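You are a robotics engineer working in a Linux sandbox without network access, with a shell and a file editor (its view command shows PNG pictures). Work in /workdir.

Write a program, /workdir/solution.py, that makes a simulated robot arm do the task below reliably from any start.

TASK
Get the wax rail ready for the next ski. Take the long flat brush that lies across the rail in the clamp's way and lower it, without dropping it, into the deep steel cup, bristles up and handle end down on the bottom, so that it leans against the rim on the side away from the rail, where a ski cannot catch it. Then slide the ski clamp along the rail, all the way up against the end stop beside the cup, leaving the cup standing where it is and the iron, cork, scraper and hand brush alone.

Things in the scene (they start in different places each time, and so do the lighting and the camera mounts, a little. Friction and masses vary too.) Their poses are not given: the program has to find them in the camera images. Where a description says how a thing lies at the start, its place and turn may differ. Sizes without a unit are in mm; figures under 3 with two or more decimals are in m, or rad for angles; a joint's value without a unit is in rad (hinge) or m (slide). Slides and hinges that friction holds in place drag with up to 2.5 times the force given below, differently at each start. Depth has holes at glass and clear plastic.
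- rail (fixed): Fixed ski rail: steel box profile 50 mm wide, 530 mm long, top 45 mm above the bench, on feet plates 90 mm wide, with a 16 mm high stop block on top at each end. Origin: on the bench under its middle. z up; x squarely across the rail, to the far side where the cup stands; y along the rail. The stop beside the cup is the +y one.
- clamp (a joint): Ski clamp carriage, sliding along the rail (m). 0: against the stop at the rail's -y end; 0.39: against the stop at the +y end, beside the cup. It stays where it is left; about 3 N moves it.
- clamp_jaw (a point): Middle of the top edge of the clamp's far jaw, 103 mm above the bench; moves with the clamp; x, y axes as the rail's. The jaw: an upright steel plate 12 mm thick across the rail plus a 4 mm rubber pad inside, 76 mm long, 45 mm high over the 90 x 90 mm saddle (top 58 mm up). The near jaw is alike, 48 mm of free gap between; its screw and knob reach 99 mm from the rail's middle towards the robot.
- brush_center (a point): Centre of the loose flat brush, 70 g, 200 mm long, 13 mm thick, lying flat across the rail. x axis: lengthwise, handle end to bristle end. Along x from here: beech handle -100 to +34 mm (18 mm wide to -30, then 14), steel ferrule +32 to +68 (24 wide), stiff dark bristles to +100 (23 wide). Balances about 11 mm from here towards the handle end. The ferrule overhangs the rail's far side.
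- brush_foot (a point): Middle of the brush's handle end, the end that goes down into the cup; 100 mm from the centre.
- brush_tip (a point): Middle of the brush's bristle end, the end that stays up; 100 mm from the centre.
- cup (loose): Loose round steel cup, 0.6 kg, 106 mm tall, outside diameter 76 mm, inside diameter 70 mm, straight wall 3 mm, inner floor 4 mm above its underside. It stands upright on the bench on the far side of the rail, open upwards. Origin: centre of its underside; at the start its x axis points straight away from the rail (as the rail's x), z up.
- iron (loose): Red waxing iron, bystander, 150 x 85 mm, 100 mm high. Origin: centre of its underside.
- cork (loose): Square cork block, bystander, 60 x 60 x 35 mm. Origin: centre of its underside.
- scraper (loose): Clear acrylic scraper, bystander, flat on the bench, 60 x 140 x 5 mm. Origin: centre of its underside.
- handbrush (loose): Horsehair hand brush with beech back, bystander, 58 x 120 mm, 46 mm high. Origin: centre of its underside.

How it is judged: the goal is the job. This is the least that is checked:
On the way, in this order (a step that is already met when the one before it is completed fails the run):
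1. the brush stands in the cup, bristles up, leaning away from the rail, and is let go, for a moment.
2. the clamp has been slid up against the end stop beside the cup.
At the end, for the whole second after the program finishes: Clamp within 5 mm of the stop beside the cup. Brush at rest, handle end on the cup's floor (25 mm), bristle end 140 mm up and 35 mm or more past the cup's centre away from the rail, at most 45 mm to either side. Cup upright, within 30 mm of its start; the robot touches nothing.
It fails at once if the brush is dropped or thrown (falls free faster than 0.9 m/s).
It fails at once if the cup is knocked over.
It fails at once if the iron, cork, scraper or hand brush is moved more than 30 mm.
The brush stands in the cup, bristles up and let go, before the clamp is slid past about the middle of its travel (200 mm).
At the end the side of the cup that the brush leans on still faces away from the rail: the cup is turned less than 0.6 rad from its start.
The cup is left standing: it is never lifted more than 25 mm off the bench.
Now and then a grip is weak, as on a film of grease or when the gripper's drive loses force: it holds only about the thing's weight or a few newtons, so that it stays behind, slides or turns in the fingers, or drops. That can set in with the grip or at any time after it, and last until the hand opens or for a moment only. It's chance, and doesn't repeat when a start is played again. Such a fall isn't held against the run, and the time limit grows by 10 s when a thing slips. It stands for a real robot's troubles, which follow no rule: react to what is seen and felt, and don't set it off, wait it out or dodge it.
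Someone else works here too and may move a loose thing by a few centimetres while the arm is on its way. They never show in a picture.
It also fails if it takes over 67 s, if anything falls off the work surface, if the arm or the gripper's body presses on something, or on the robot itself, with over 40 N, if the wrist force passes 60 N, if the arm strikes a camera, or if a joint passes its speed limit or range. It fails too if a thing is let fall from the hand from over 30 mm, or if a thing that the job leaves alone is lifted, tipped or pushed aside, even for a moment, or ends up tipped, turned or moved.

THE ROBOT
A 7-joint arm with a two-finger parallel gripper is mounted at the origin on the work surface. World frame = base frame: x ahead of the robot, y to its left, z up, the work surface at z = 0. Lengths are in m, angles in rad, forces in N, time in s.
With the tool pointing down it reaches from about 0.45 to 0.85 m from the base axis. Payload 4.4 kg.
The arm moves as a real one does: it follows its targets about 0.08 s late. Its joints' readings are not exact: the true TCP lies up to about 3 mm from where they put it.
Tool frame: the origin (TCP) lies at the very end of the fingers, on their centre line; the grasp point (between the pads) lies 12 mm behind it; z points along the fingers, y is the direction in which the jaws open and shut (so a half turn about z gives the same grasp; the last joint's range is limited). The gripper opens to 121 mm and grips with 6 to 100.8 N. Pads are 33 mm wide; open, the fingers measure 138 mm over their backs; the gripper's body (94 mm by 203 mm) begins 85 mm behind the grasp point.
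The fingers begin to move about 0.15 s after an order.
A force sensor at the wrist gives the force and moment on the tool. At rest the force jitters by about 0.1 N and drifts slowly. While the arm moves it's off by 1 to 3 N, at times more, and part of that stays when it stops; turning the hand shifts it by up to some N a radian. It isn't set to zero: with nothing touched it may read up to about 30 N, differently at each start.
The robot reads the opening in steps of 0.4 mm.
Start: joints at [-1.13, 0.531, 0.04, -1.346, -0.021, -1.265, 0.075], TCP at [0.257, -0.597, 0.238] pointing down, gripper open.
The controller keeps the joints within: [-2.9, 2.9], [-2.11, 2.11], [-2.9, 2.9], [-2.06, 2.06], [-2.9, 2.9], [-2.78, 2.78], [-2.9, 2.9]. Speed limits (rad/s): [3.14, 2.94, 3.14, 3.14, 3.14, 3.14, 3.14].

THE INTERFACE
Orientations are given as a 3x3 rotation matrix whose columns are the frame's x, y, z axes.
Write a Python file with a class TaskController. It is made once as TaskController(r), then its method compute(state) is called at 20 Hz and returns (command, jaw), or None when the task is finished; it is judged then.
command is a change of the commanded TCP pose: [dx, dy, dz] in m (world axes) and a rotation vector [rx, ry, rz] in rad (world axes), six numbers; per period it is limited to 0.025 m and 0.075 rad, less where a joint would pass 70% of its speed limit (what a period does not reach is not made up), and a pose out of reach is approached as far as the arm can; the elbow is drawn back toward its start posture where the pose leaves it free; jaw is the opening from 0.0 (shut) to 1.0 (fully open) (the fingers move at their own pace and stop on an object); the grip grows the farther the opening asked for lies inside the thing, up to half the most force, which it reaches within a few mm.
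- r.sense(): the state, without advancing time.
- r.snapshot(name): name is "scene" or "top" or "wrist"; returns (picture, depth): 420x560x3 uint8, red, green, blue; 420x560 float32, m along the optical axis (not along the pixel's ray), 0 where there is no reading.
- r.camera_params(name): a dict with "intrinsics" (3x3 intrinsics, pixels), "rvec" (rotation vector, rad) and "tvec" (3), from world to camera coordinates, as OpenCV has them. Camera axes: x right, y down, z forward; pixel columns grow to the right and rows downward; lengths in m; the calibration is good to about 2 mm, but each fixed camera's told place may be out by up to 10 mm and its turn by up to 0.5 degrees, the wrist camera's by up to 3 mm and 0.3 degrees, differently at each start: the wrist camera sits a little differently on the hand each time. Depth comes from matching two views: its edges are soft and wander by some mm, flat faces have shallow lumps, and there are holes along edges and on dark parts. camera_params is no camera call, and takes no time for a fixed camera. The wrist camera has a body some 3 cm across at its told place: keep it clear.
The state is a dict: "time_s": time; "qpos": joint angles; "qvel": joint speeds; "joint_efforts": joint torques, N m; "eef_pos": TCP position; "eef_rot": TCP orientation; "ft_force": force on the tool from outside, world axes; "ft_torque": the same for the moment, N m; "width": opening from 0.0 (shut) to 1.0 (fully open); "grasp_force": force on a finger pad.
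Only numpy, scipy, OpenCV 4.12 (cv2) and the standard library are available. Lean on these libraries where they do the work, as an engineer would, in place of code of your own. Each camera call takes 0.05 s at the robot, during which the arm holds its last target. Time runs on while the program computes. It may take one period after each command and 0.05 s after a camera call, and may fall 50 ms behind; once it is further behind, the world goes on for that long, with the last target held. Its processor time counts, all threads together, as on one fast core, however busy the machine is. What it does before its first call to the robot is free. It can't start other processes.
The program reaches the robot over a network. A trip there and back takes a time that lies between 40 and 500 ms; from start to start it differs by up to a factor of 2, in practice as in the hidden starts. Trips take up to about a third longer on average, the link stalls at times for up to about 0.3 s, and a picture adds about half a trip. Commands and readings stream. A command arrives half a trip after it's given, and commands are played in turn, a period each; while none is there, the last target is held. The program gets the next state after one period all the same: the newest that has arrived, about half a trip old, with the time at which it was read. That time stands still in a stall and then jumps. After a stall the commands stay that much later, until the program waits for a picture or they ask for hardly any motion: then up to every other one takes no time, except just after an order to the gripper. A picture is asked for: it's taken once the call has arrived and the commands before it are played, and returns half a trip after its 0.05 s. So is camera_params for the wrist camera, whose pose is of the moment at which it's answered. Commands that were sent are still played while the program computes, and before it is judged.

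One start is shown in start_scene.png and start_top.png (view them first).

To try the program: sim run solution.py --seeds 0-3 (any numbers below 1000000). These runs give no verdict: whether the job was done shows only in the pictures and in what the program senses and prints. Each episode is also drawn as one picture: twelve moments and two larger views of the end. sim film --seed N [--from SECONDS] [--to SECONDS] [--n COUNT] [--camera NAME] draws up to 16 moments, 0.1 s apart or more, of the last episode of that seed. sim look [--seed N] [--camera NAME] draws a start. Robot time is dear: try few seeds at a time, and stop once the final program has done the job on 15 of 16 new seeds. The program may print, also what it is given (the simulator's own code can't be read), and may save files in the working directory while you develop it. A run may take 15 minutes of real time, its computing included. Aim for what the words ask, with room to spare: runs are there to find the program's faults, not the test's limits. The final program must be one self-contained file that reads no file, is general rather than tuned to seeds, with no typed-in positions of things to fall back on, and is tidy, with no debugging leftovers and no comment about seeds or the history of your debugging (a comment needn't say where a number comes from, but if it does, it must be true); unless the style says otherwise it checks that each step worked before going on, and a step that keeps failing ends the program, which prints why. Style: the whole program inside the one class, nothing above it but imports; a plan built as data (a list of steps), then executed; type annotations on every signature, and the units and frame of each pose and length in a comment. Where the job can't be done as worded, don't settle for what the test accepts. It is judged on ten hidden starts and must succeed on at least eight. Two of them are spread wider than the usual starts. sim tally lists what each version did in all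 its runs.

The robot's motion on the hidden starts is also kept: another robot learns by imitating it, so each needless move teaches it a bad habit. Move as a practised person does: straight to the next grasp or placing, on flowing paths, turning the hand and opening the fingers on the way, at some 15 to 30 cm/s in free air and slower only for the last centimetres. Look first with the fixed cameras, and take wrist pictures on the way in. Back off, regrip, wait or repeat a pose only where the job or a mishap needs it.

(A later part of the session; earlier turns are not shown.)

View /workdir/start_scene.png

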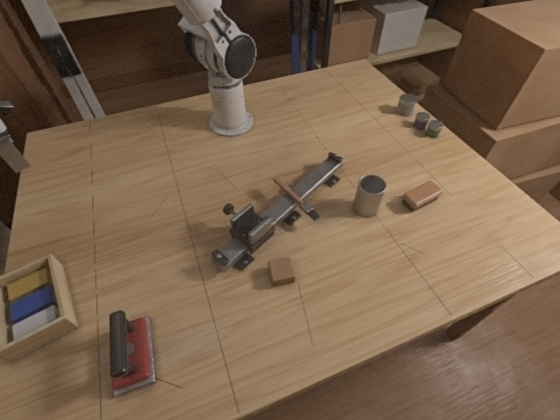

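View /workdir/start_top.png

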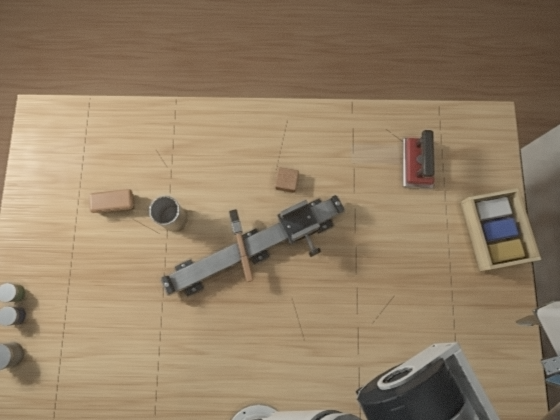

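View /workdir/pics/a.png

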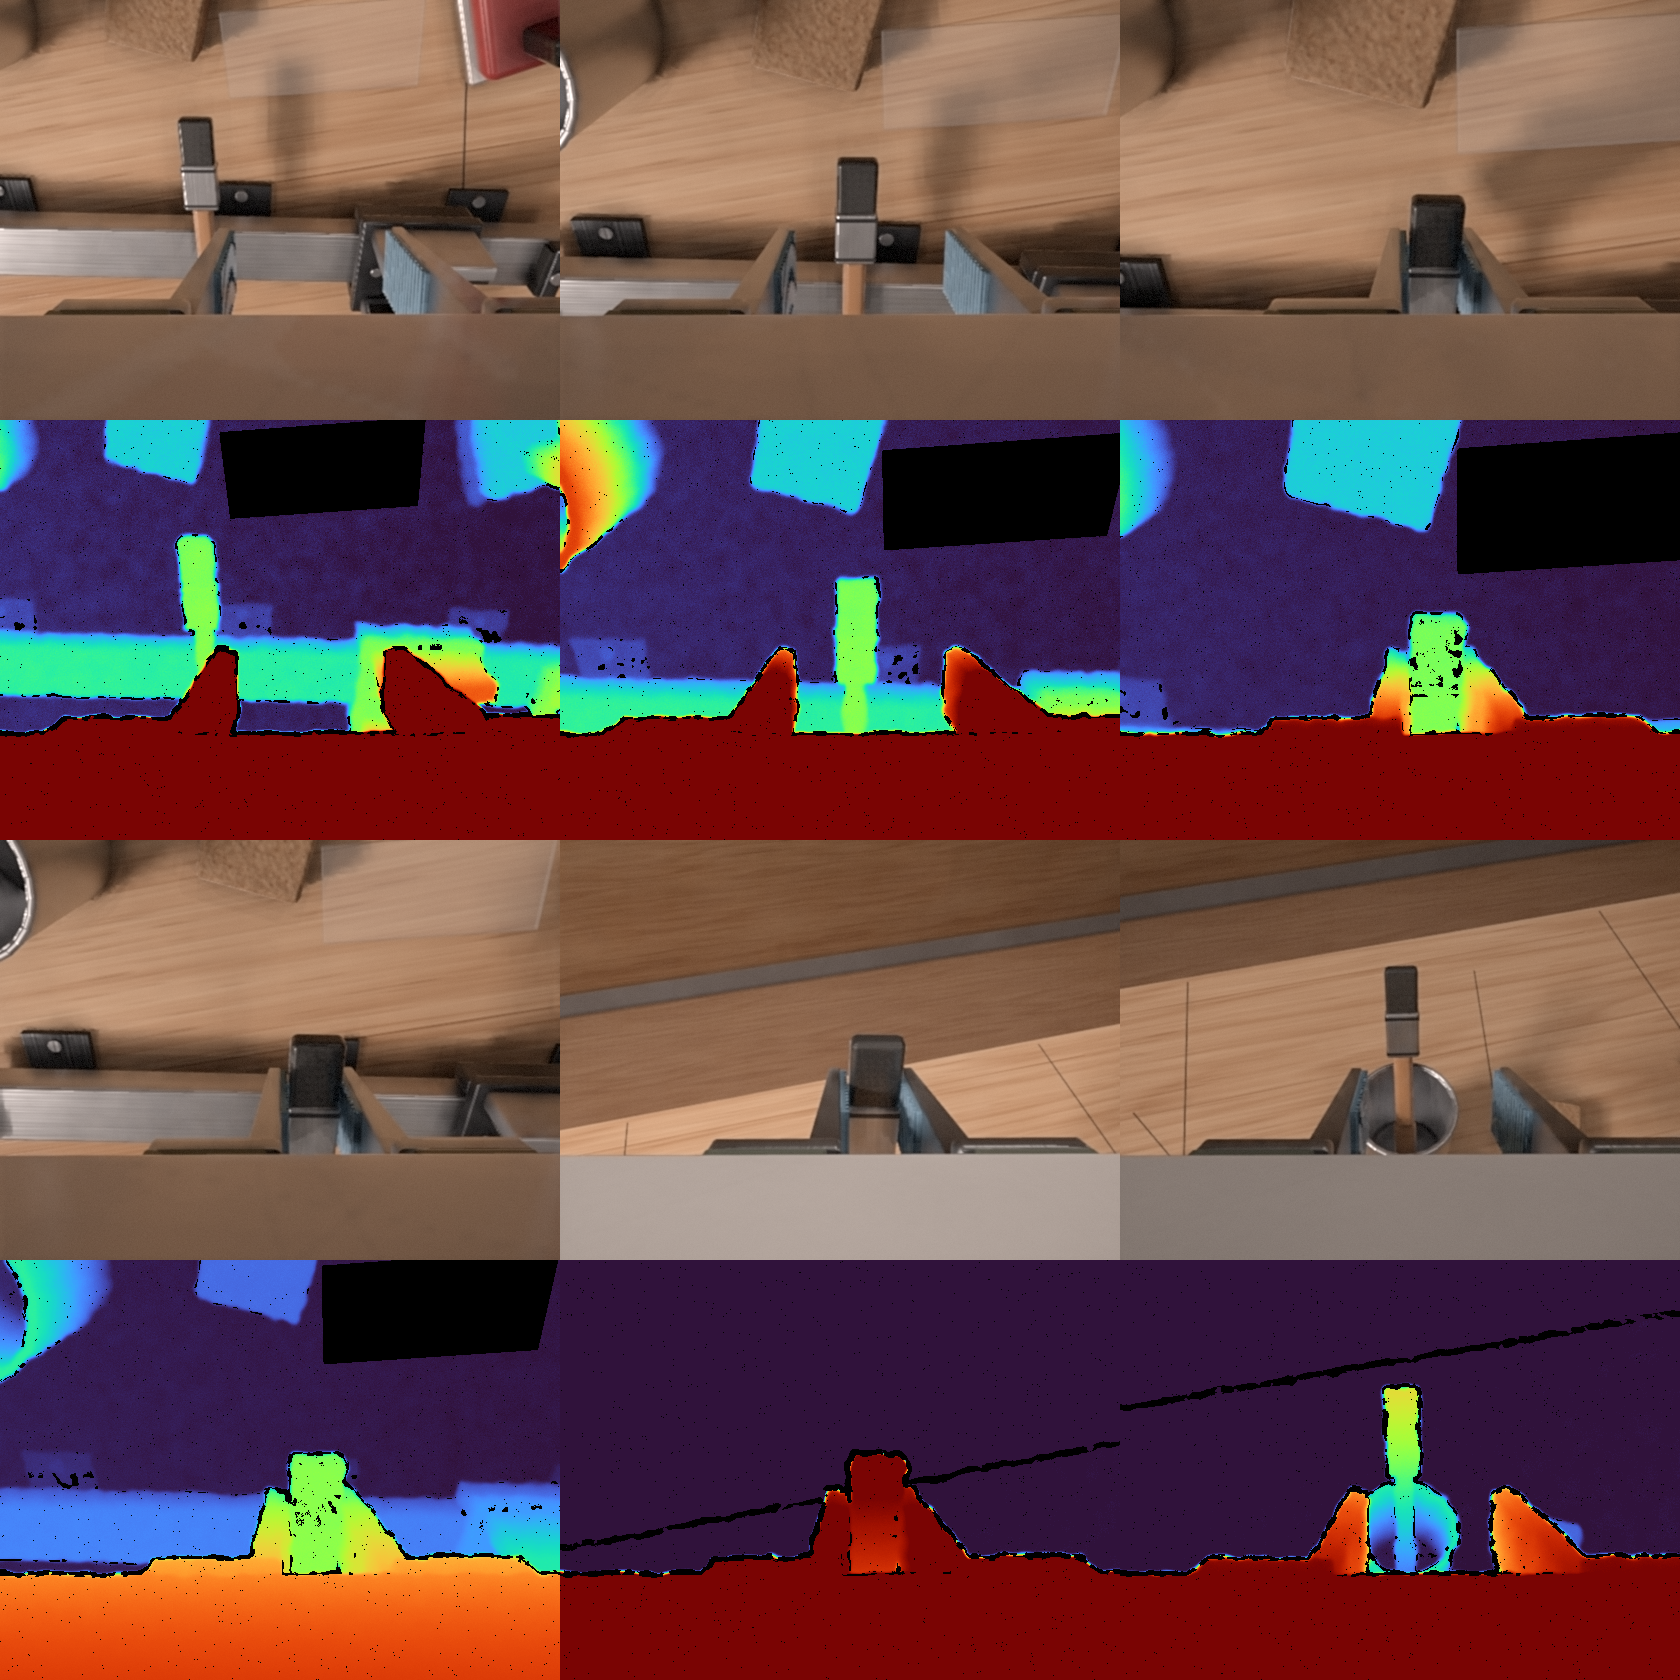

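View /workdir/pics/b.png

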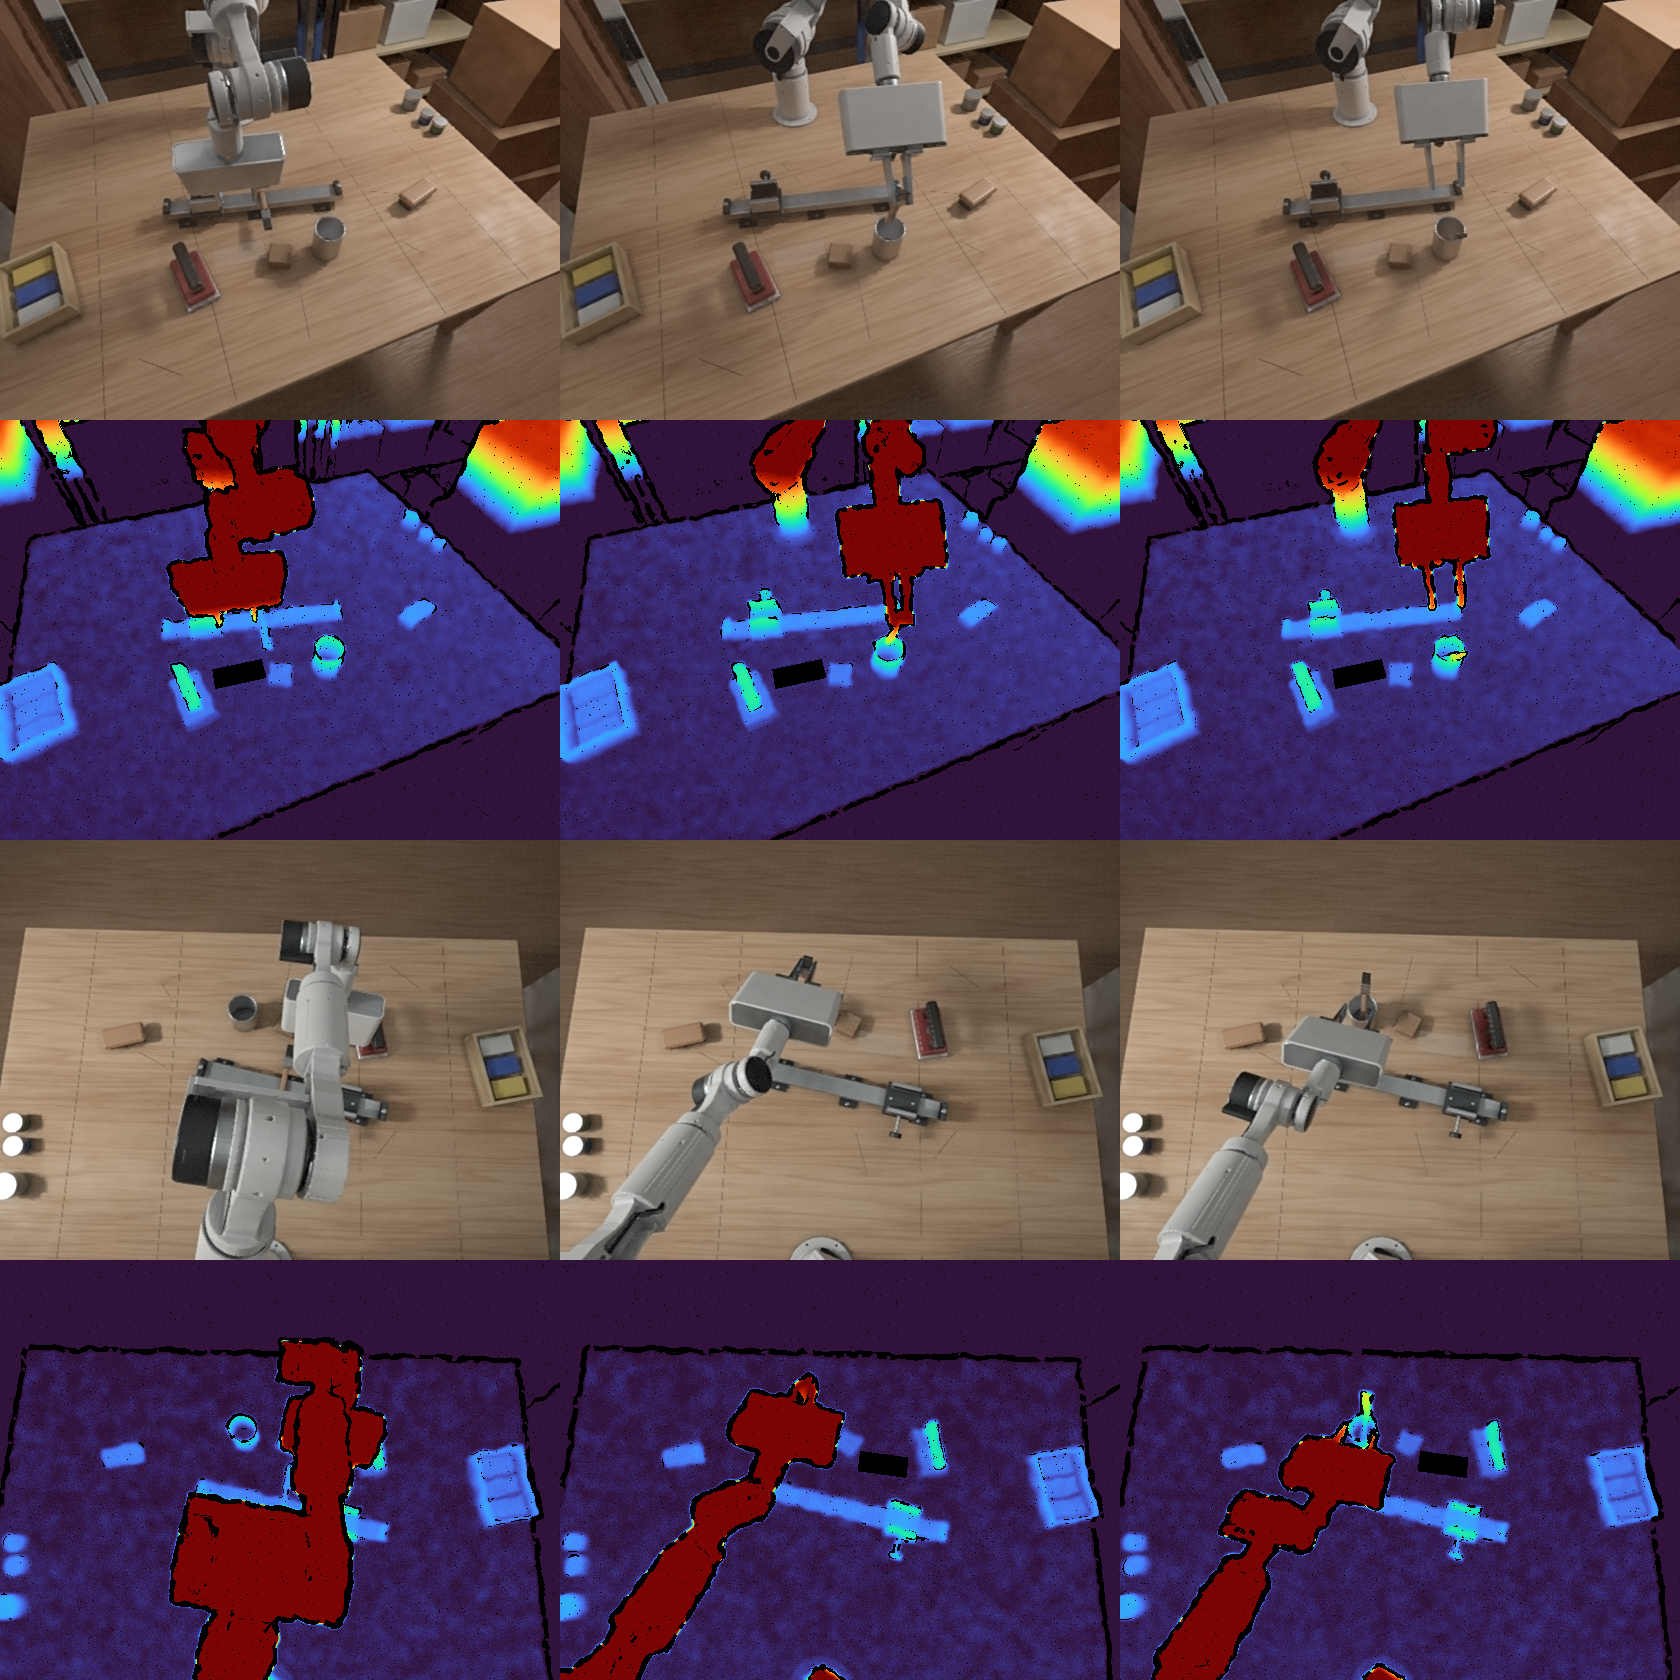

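```bash
cd /workdir; cat > kin.py <<'E'
import numpy as np,pickle
from scipy.spatial.transform import Rotation as Ro
from scipy.optimize import least_squares
np.set_printoptions(precision=4,suppress=True,linewidth=200)
log,pics=pickle.load(open('ex2.pkl','rb'))
Q=np.array([l[0]['qpos'] for l in log])[::3];P=np.array([l[0]['eef_pos'] for l in log])[::3];R=np.array([l[0]['eef_rot'] for l in log])[::3]
import itertools
best=[]
for sg in itertools.product([1,-1],repeat=7):
    A=np.array([[0,0,1],[0,1,0]]*4)[:7]*np.array(sg)[:,None]
    M=Ro.identity(len(Q));Ms=[]
    for i in range(7): M=M*Ro.from_rotvec(Q[:,i:i+1]*A[i]);Ms.append(M.as_matrix())
    E=M.inv()*Ro.from_matrix(R);best.append(((E*E.mean().inv()).magnitude().max(),sg,E.mean().as_matrix(),Ms))
best.sort(key=lambda b:b[0]);print(best[0][:3],best[1][:2])
Ms=best[0][3]
cols=[np.tile([0,0,1.],(len(Q),1))]+[Ms[i][:,:,k] for i in(1,3,5) for k in (2,)]+[Ms[i][:,:,0] for i in (0,2,3,4)]+[Ms[i][:,:,1] for i in(0,2,4)]
A=np.stack([c.ravel() for c in cols],1);x=np.linalg.lstsq(A,P.ravel(),rcond=None)[0];print(x,abs(A@x-P.ravel()).max())
E
python3 kin.py
```

```text
(np.float64(6.233292623943871e-16), (1, 1, 1, -1, 1, -1, 1), array([[-1., -0., -0.],
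       [ 0., -1.,  0.],
       [-0., -0.,  1.]])) (np.float64(0.8173945456227072), (1, 1, 1, 1, -1, -1, -1))
[ 0.287   0.521   0.4001  0.3758  0.      0.      0.     -0.      0.0827 -0.0703 -0.0504] 1.7763568394002505e-15
```

```bash
cd /workdir; cat > ik.py <<'E'
import numpy as np,pickle
from scipy.spatial.transform import Rotation as Ro
np.set_printoptions(precision=3,suppress=True,linewidth=200)
A=np.array([[0,0,1],[0,1,0]]*4)[:7]*np.array((1,1,1,-1,1,-1,1))[:,None]
OFF=np.array([[0,.0827,.287],[0,0,.521],[0,-.0703,0],[0,0,.4001],[0,-.0504,0],[0,0,.3758],[0,0,0]])
LIM=np.array([2.9,2.11,2.9,2.06,2.9,2.78,2.9]);q0=np.array([-1.13,0.531,0.04,-1.346,-0.021,-1.265,0.075])
def fk(q):
    M=np.eye(3);p=np.zeros(3);ax=[];o=[]
    for i in range(7):
        ax.append(M@A[i]);o.append(p);M=M@cv2.Rodrigues(A[i]*q[i])[0];p=p+M@OFF[i]
    ax=np.array(ax);J=np.r_[np.cross(ax,p-np.array(o)).T,ax.T]
    return p,M@np.diag([-1,-1,1]),J
import cv2
def ik(q,p,R,n=30,k=.03):
    for _ in range(n):
        P,M,J=fk(q);e=np.r_[p-P,cv2.Rodrigues(R@M.T)[0].ravel()]
        Ji=J.T@np.linalg.inv(J@J.T+1e-4*np.eye(6));d=Ji@e+(np.eye(7)-np.linalg.pinv(J)@J)@(q0-q)*k
        q=np.clip(q+d*min(1,.2/abs(d).max()),-LIM,LIM)
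    return q,np.linalg.norm(e[:3])
if __name__=='__main__':
  log,_=pickle.load(open('ex2.pkl','rb'));s=log[200][0];print(fk(s['qpos'])[0]-s['eef_pos'])
  for X,Y,yaw in[(.475,-.07,-.215),(.46,.06,-.26),(.47,-.08,.13),(.5,.1,.43),(.46,-.08,.45),(.44,-.1,.55),(.44,0,0),(.56,.1,-.45),(.6,-.1,-.55)]:
    Z=Ro.from_euler('z',yaw);W=lambda x,y,z: Z.apply([x,y,z])+[X,Y,0]
    T=lambda t:(Z*Ro.from_euler('y',-np.radians(t))*Ro.from_euler('x',np.pi)).as_matrix()
    print(X,Y,yaw)
    for a in(20,30,38):
        q,e=ik(q0,W(.07,.02,.04),T(-a));o=f'  {a} pick {q[3]:.2f} {e:.3f}'
        for z in(.27,.145):
            q,e=ik(q,W(.2,.17,z),T(70-a));o+=f' | {q.round(2)} {e:.3f}'
        print(o)
    print('   clamp',[ik(q0,W(.032,y,.075),T(0))[0][3].round(2) for y in(-.25,-.1,0,.14)])
E
python3 ik.py
```

```text
[-0.  0. -0.]
0.475 -0.07 -0.215
  20 pick -1.55 0.000 | [ 0.95  0.6  -0.86 -1.97 -0.26  0.03  0.85] 0.000 | [ 0.79  0.74 -0.63 -2.02  0.34  0.27  0.31] 0.000
  30 pick -1.36 0.000 | [ 0.37  0.32 -0.14 -1.95 -0.84 -0.34  1.2 ] 0.000 | [ 0.7   0.66 -0.58 -1.96 -0.19  0.02  0.75] 0.000
  38 pick -1.21 0.000 | [ 0.12  0.3   0.16 -1.83 -0.56 -0.57  0.89] 0.000 | [ 0.42  0.53 -0.25 -1.91 -0.51 -0.23  0.93] 0.000
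   clamp [np.float64(-1.87), np.float64(-1.98), np.float64(-1.99), np.float64(-1.93)]
0.46 0.06 -0.26
  20 pick -1.62 0.000 | [ 0.51  0.35  0.01 -2.06 -1.53 -0.57  2.08] 0.000 | [ 0.15  0.51  0.43 -2.06 -1.96 -0.8   2.5 ] 0.117
  30 pick -1.45 0.000 | [ 0.46  0.35  0.05 -1.9  -0.99 -0.58  1.53] 0.000 | [ 0.28  0.49  0.23 -2.06 -1.58 -0.54  2.13] 0.013
  38 pick -1.30 0.000 | [ 0.33  0.35  0.18 -1.77 -0.69 -0.71  1.21] 0.000 | [ 0.53  0.54 -0.11 -1.88 -0.83 -0.41  1.43] 0.000
   clamp [np.float64(-2.06), np.float64(-2.06), np.float64(-2.05), np.float64(-1.89)]
0.47 -0.08 0.13
  20 pick -1.62 0.000 | [ 0.75  0.3  -0.52 -2.06  0.02  0.11  0.17] 0.055 | [ 0.42  0.41 -0.14 -2.06  0.22  0.44 -0.05] 0.188
  30 pick -1.44 0.000 | [ 0.25  0.17  0.03 -2.06 -0.54 -0.2   0.64] 0.036 | [ 0.5   0.44 -0.26 -2.06 -0.    0.13  0.18] 0.068
  38 pick -1.29 0.000 | [-0.07  0.16  0.4  -2.   -0.36 -0.46  0.46] 0.000 | [ 0.35  0.41 -0.1  -2.06 -0.32 -0.11  0.45] 0.013
   clamp [np.float64(-1.7), np.float64(-1.93), np.float64(-2.03), np.float64(-2.06)]
0.5 0.1 0.43
  20 pick -1.53 0.000 | [ 1.07  0.38 -0.53 -2.05 -0.12  0.1   0.36] 0.000 | [ 0.74  0.5  -0.13 -2.06  0.3   0.4  -0.1 ] 0.085
  30 pick -1.33 0.000 | [ 0.46  0.23  0.17 -2.05 -0.72 -0.23  0.84] 0.000 | [ 0.85  0.52 -0.3  -2.05 -0.14  0.1   0.36] 0.000
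  38 pick -1.16 0.000 | [ 0.22  0.23  0.47 -1.93 -0.48 -0.5   0.58] 0.000 | [ 0.62  0.45 -0.02 -2.   -0.52 -0.16  0.66] 0.000
   clamp [np.float64(-1.67), np.float64(-1.88), np.float64(-1.97), np.float64(-2.02)]
0.46 -0.08 0.45
  20 pick -1.75 0.000 | [-0.08  0.    0.19 -2.06  1.37 -0.26 -1.59] 0.141 | [ 0.41  0.4  -0.5  -2.06  2.2  -0.64 -2.49] 0.188
  30 pick -1.59 0.000 | [-0.12 -0.    0.38 -2.06  0.41 -0.29 -0.54] 0.096 | [-0.79  0.08  1.11 -2.06  1.34 -0.04 -1.49] 0.272
  38 pick -1.46 0.000 | [-0.2   0.03  0.52 -2.06  0.13 -0.46 -0.23] 0.034 | [ 0.09  0.24  0.23 -2.06  0.21 -0.14 -0.35] 0.126
   clamp [np.float64(-1.6), np.float64(-1.92), np.float64(-2.06), np.float64(-2.06)]
0.44 -0.1 0.55
  20 pick -1.85 0.000 | [-0.13 -0.08  0.12 -2.06  1.31 -0.44 -1.66] 0.182 | [ 0.17  0.24 -0.32 -2.06  2.   -0.63 -2.51] 0.265
  30 pick -1.71 0.000 | [-0.11 -0.06  0.27 -2.06  0.69 -0.42 -0.95] 0.112 | [ 0.05  0.19 -0.01 -2.06  1.52 -0.32 -1.92] 0.182
  38 pick -1.59 0.000 | [-0.2  -0.04  0.43 -2.06  0.36 -0.53 -0.58] 0.061 | [-0.02  0.16  0.26 -2.06  0.62 -0.22 -0.9 ] 0.164
   clamp [np.float64(-1.6), np.float64(-1.95), np.float64(-2.06), np.float64(-2.06)]
0.44 0 0
  20 pick -1.70 0.000 | [ 0.29  0.14  0.08 -2.06 -2.03 -0.32  2.28] 0.185 | [ 0.11  0.28  0.23 -2.06 -2.55 -0.55  2.79] 0.315
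  30 pick -1.52 0.000 | [ 0.38  0.2   0.06 -2.06 -1.03 -0.34  1.34] 0.040 | [ 0.02  0.31  0.37 -2.06 -2.05 -0.36  2.3 ] 0.215
  38 pick -1.38 0.000 | [ 0.15  0.2   0.34 -1.99 -0.62 -0.54  0.93] 0.000 | [ 0.61  0.47 -0.26 -2.06 -0.72 -0.15  1.11] 0.000
   clamp [np.float64(-1.94), np.float64(-2.06), np.float64(-2.06), np.float64(-2.06)]
0.56 0.1 -0.45
  20 pick -1.31 0.000 | [ 0.75  0.68 -0.4  -1.59 -0.93 -0.55  1.68] 0.000 | [ 0.95  1.04 -0.79 -1.6  -0.44 -0.21  1.5 ] 0.000
  30 pick -1.11 0.000 | [ 0.53  0.61 -0.11 -1.47 -0.73 -0.74  1.38] 0.000 | [ 0.69  0.81 -0.39 -1.55 -0.64 -0.45  1.46] 0.000
  38 pick -0.93 0.000 | [ 0.4   0.61  0.04 -1.34 -0.58 -0.9   1.18] 0.000 | [ 0.5   0.75 -0.13 -1.46 -0.57 -0.64  1.28] 0.000
   clamp [np.float64(-2.01), np.float64(-1.9), np.float64(-1.77), np.float64(-1.51)]
0.6 -0.1 -0.55
  20 pick -1.08 0.000 | [ 0.57  0.78 -0.66 -1.53 -0.45 -0.29  1.16] 0.000 | [ 0.63  1.04 -0.8  -1.55  0.08 -0.09  0.85] 0.000
  30 pick -0.81 0.000 | [ 0.27  0.64 -0.21 -1.43 -0.55 -0.59  1.07] 0.000 | [ 0.42  0.86 -0.48 -1.49 -0.31 -0.32  1.01] 0.000
  38 pick -0.53 0.000 | [ 0.12  0.63 -0.01 -1.3  -0.46 -0.81  0.91] 0.000 | [ 0.21  0.77 -0.18 -1.41 -0.41 -0.55  0.97] 0.000
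   clamp [np.float64(-1.74), np.float64(-1.7), np.float64(-1.62), np.float64(-1.43)]
```

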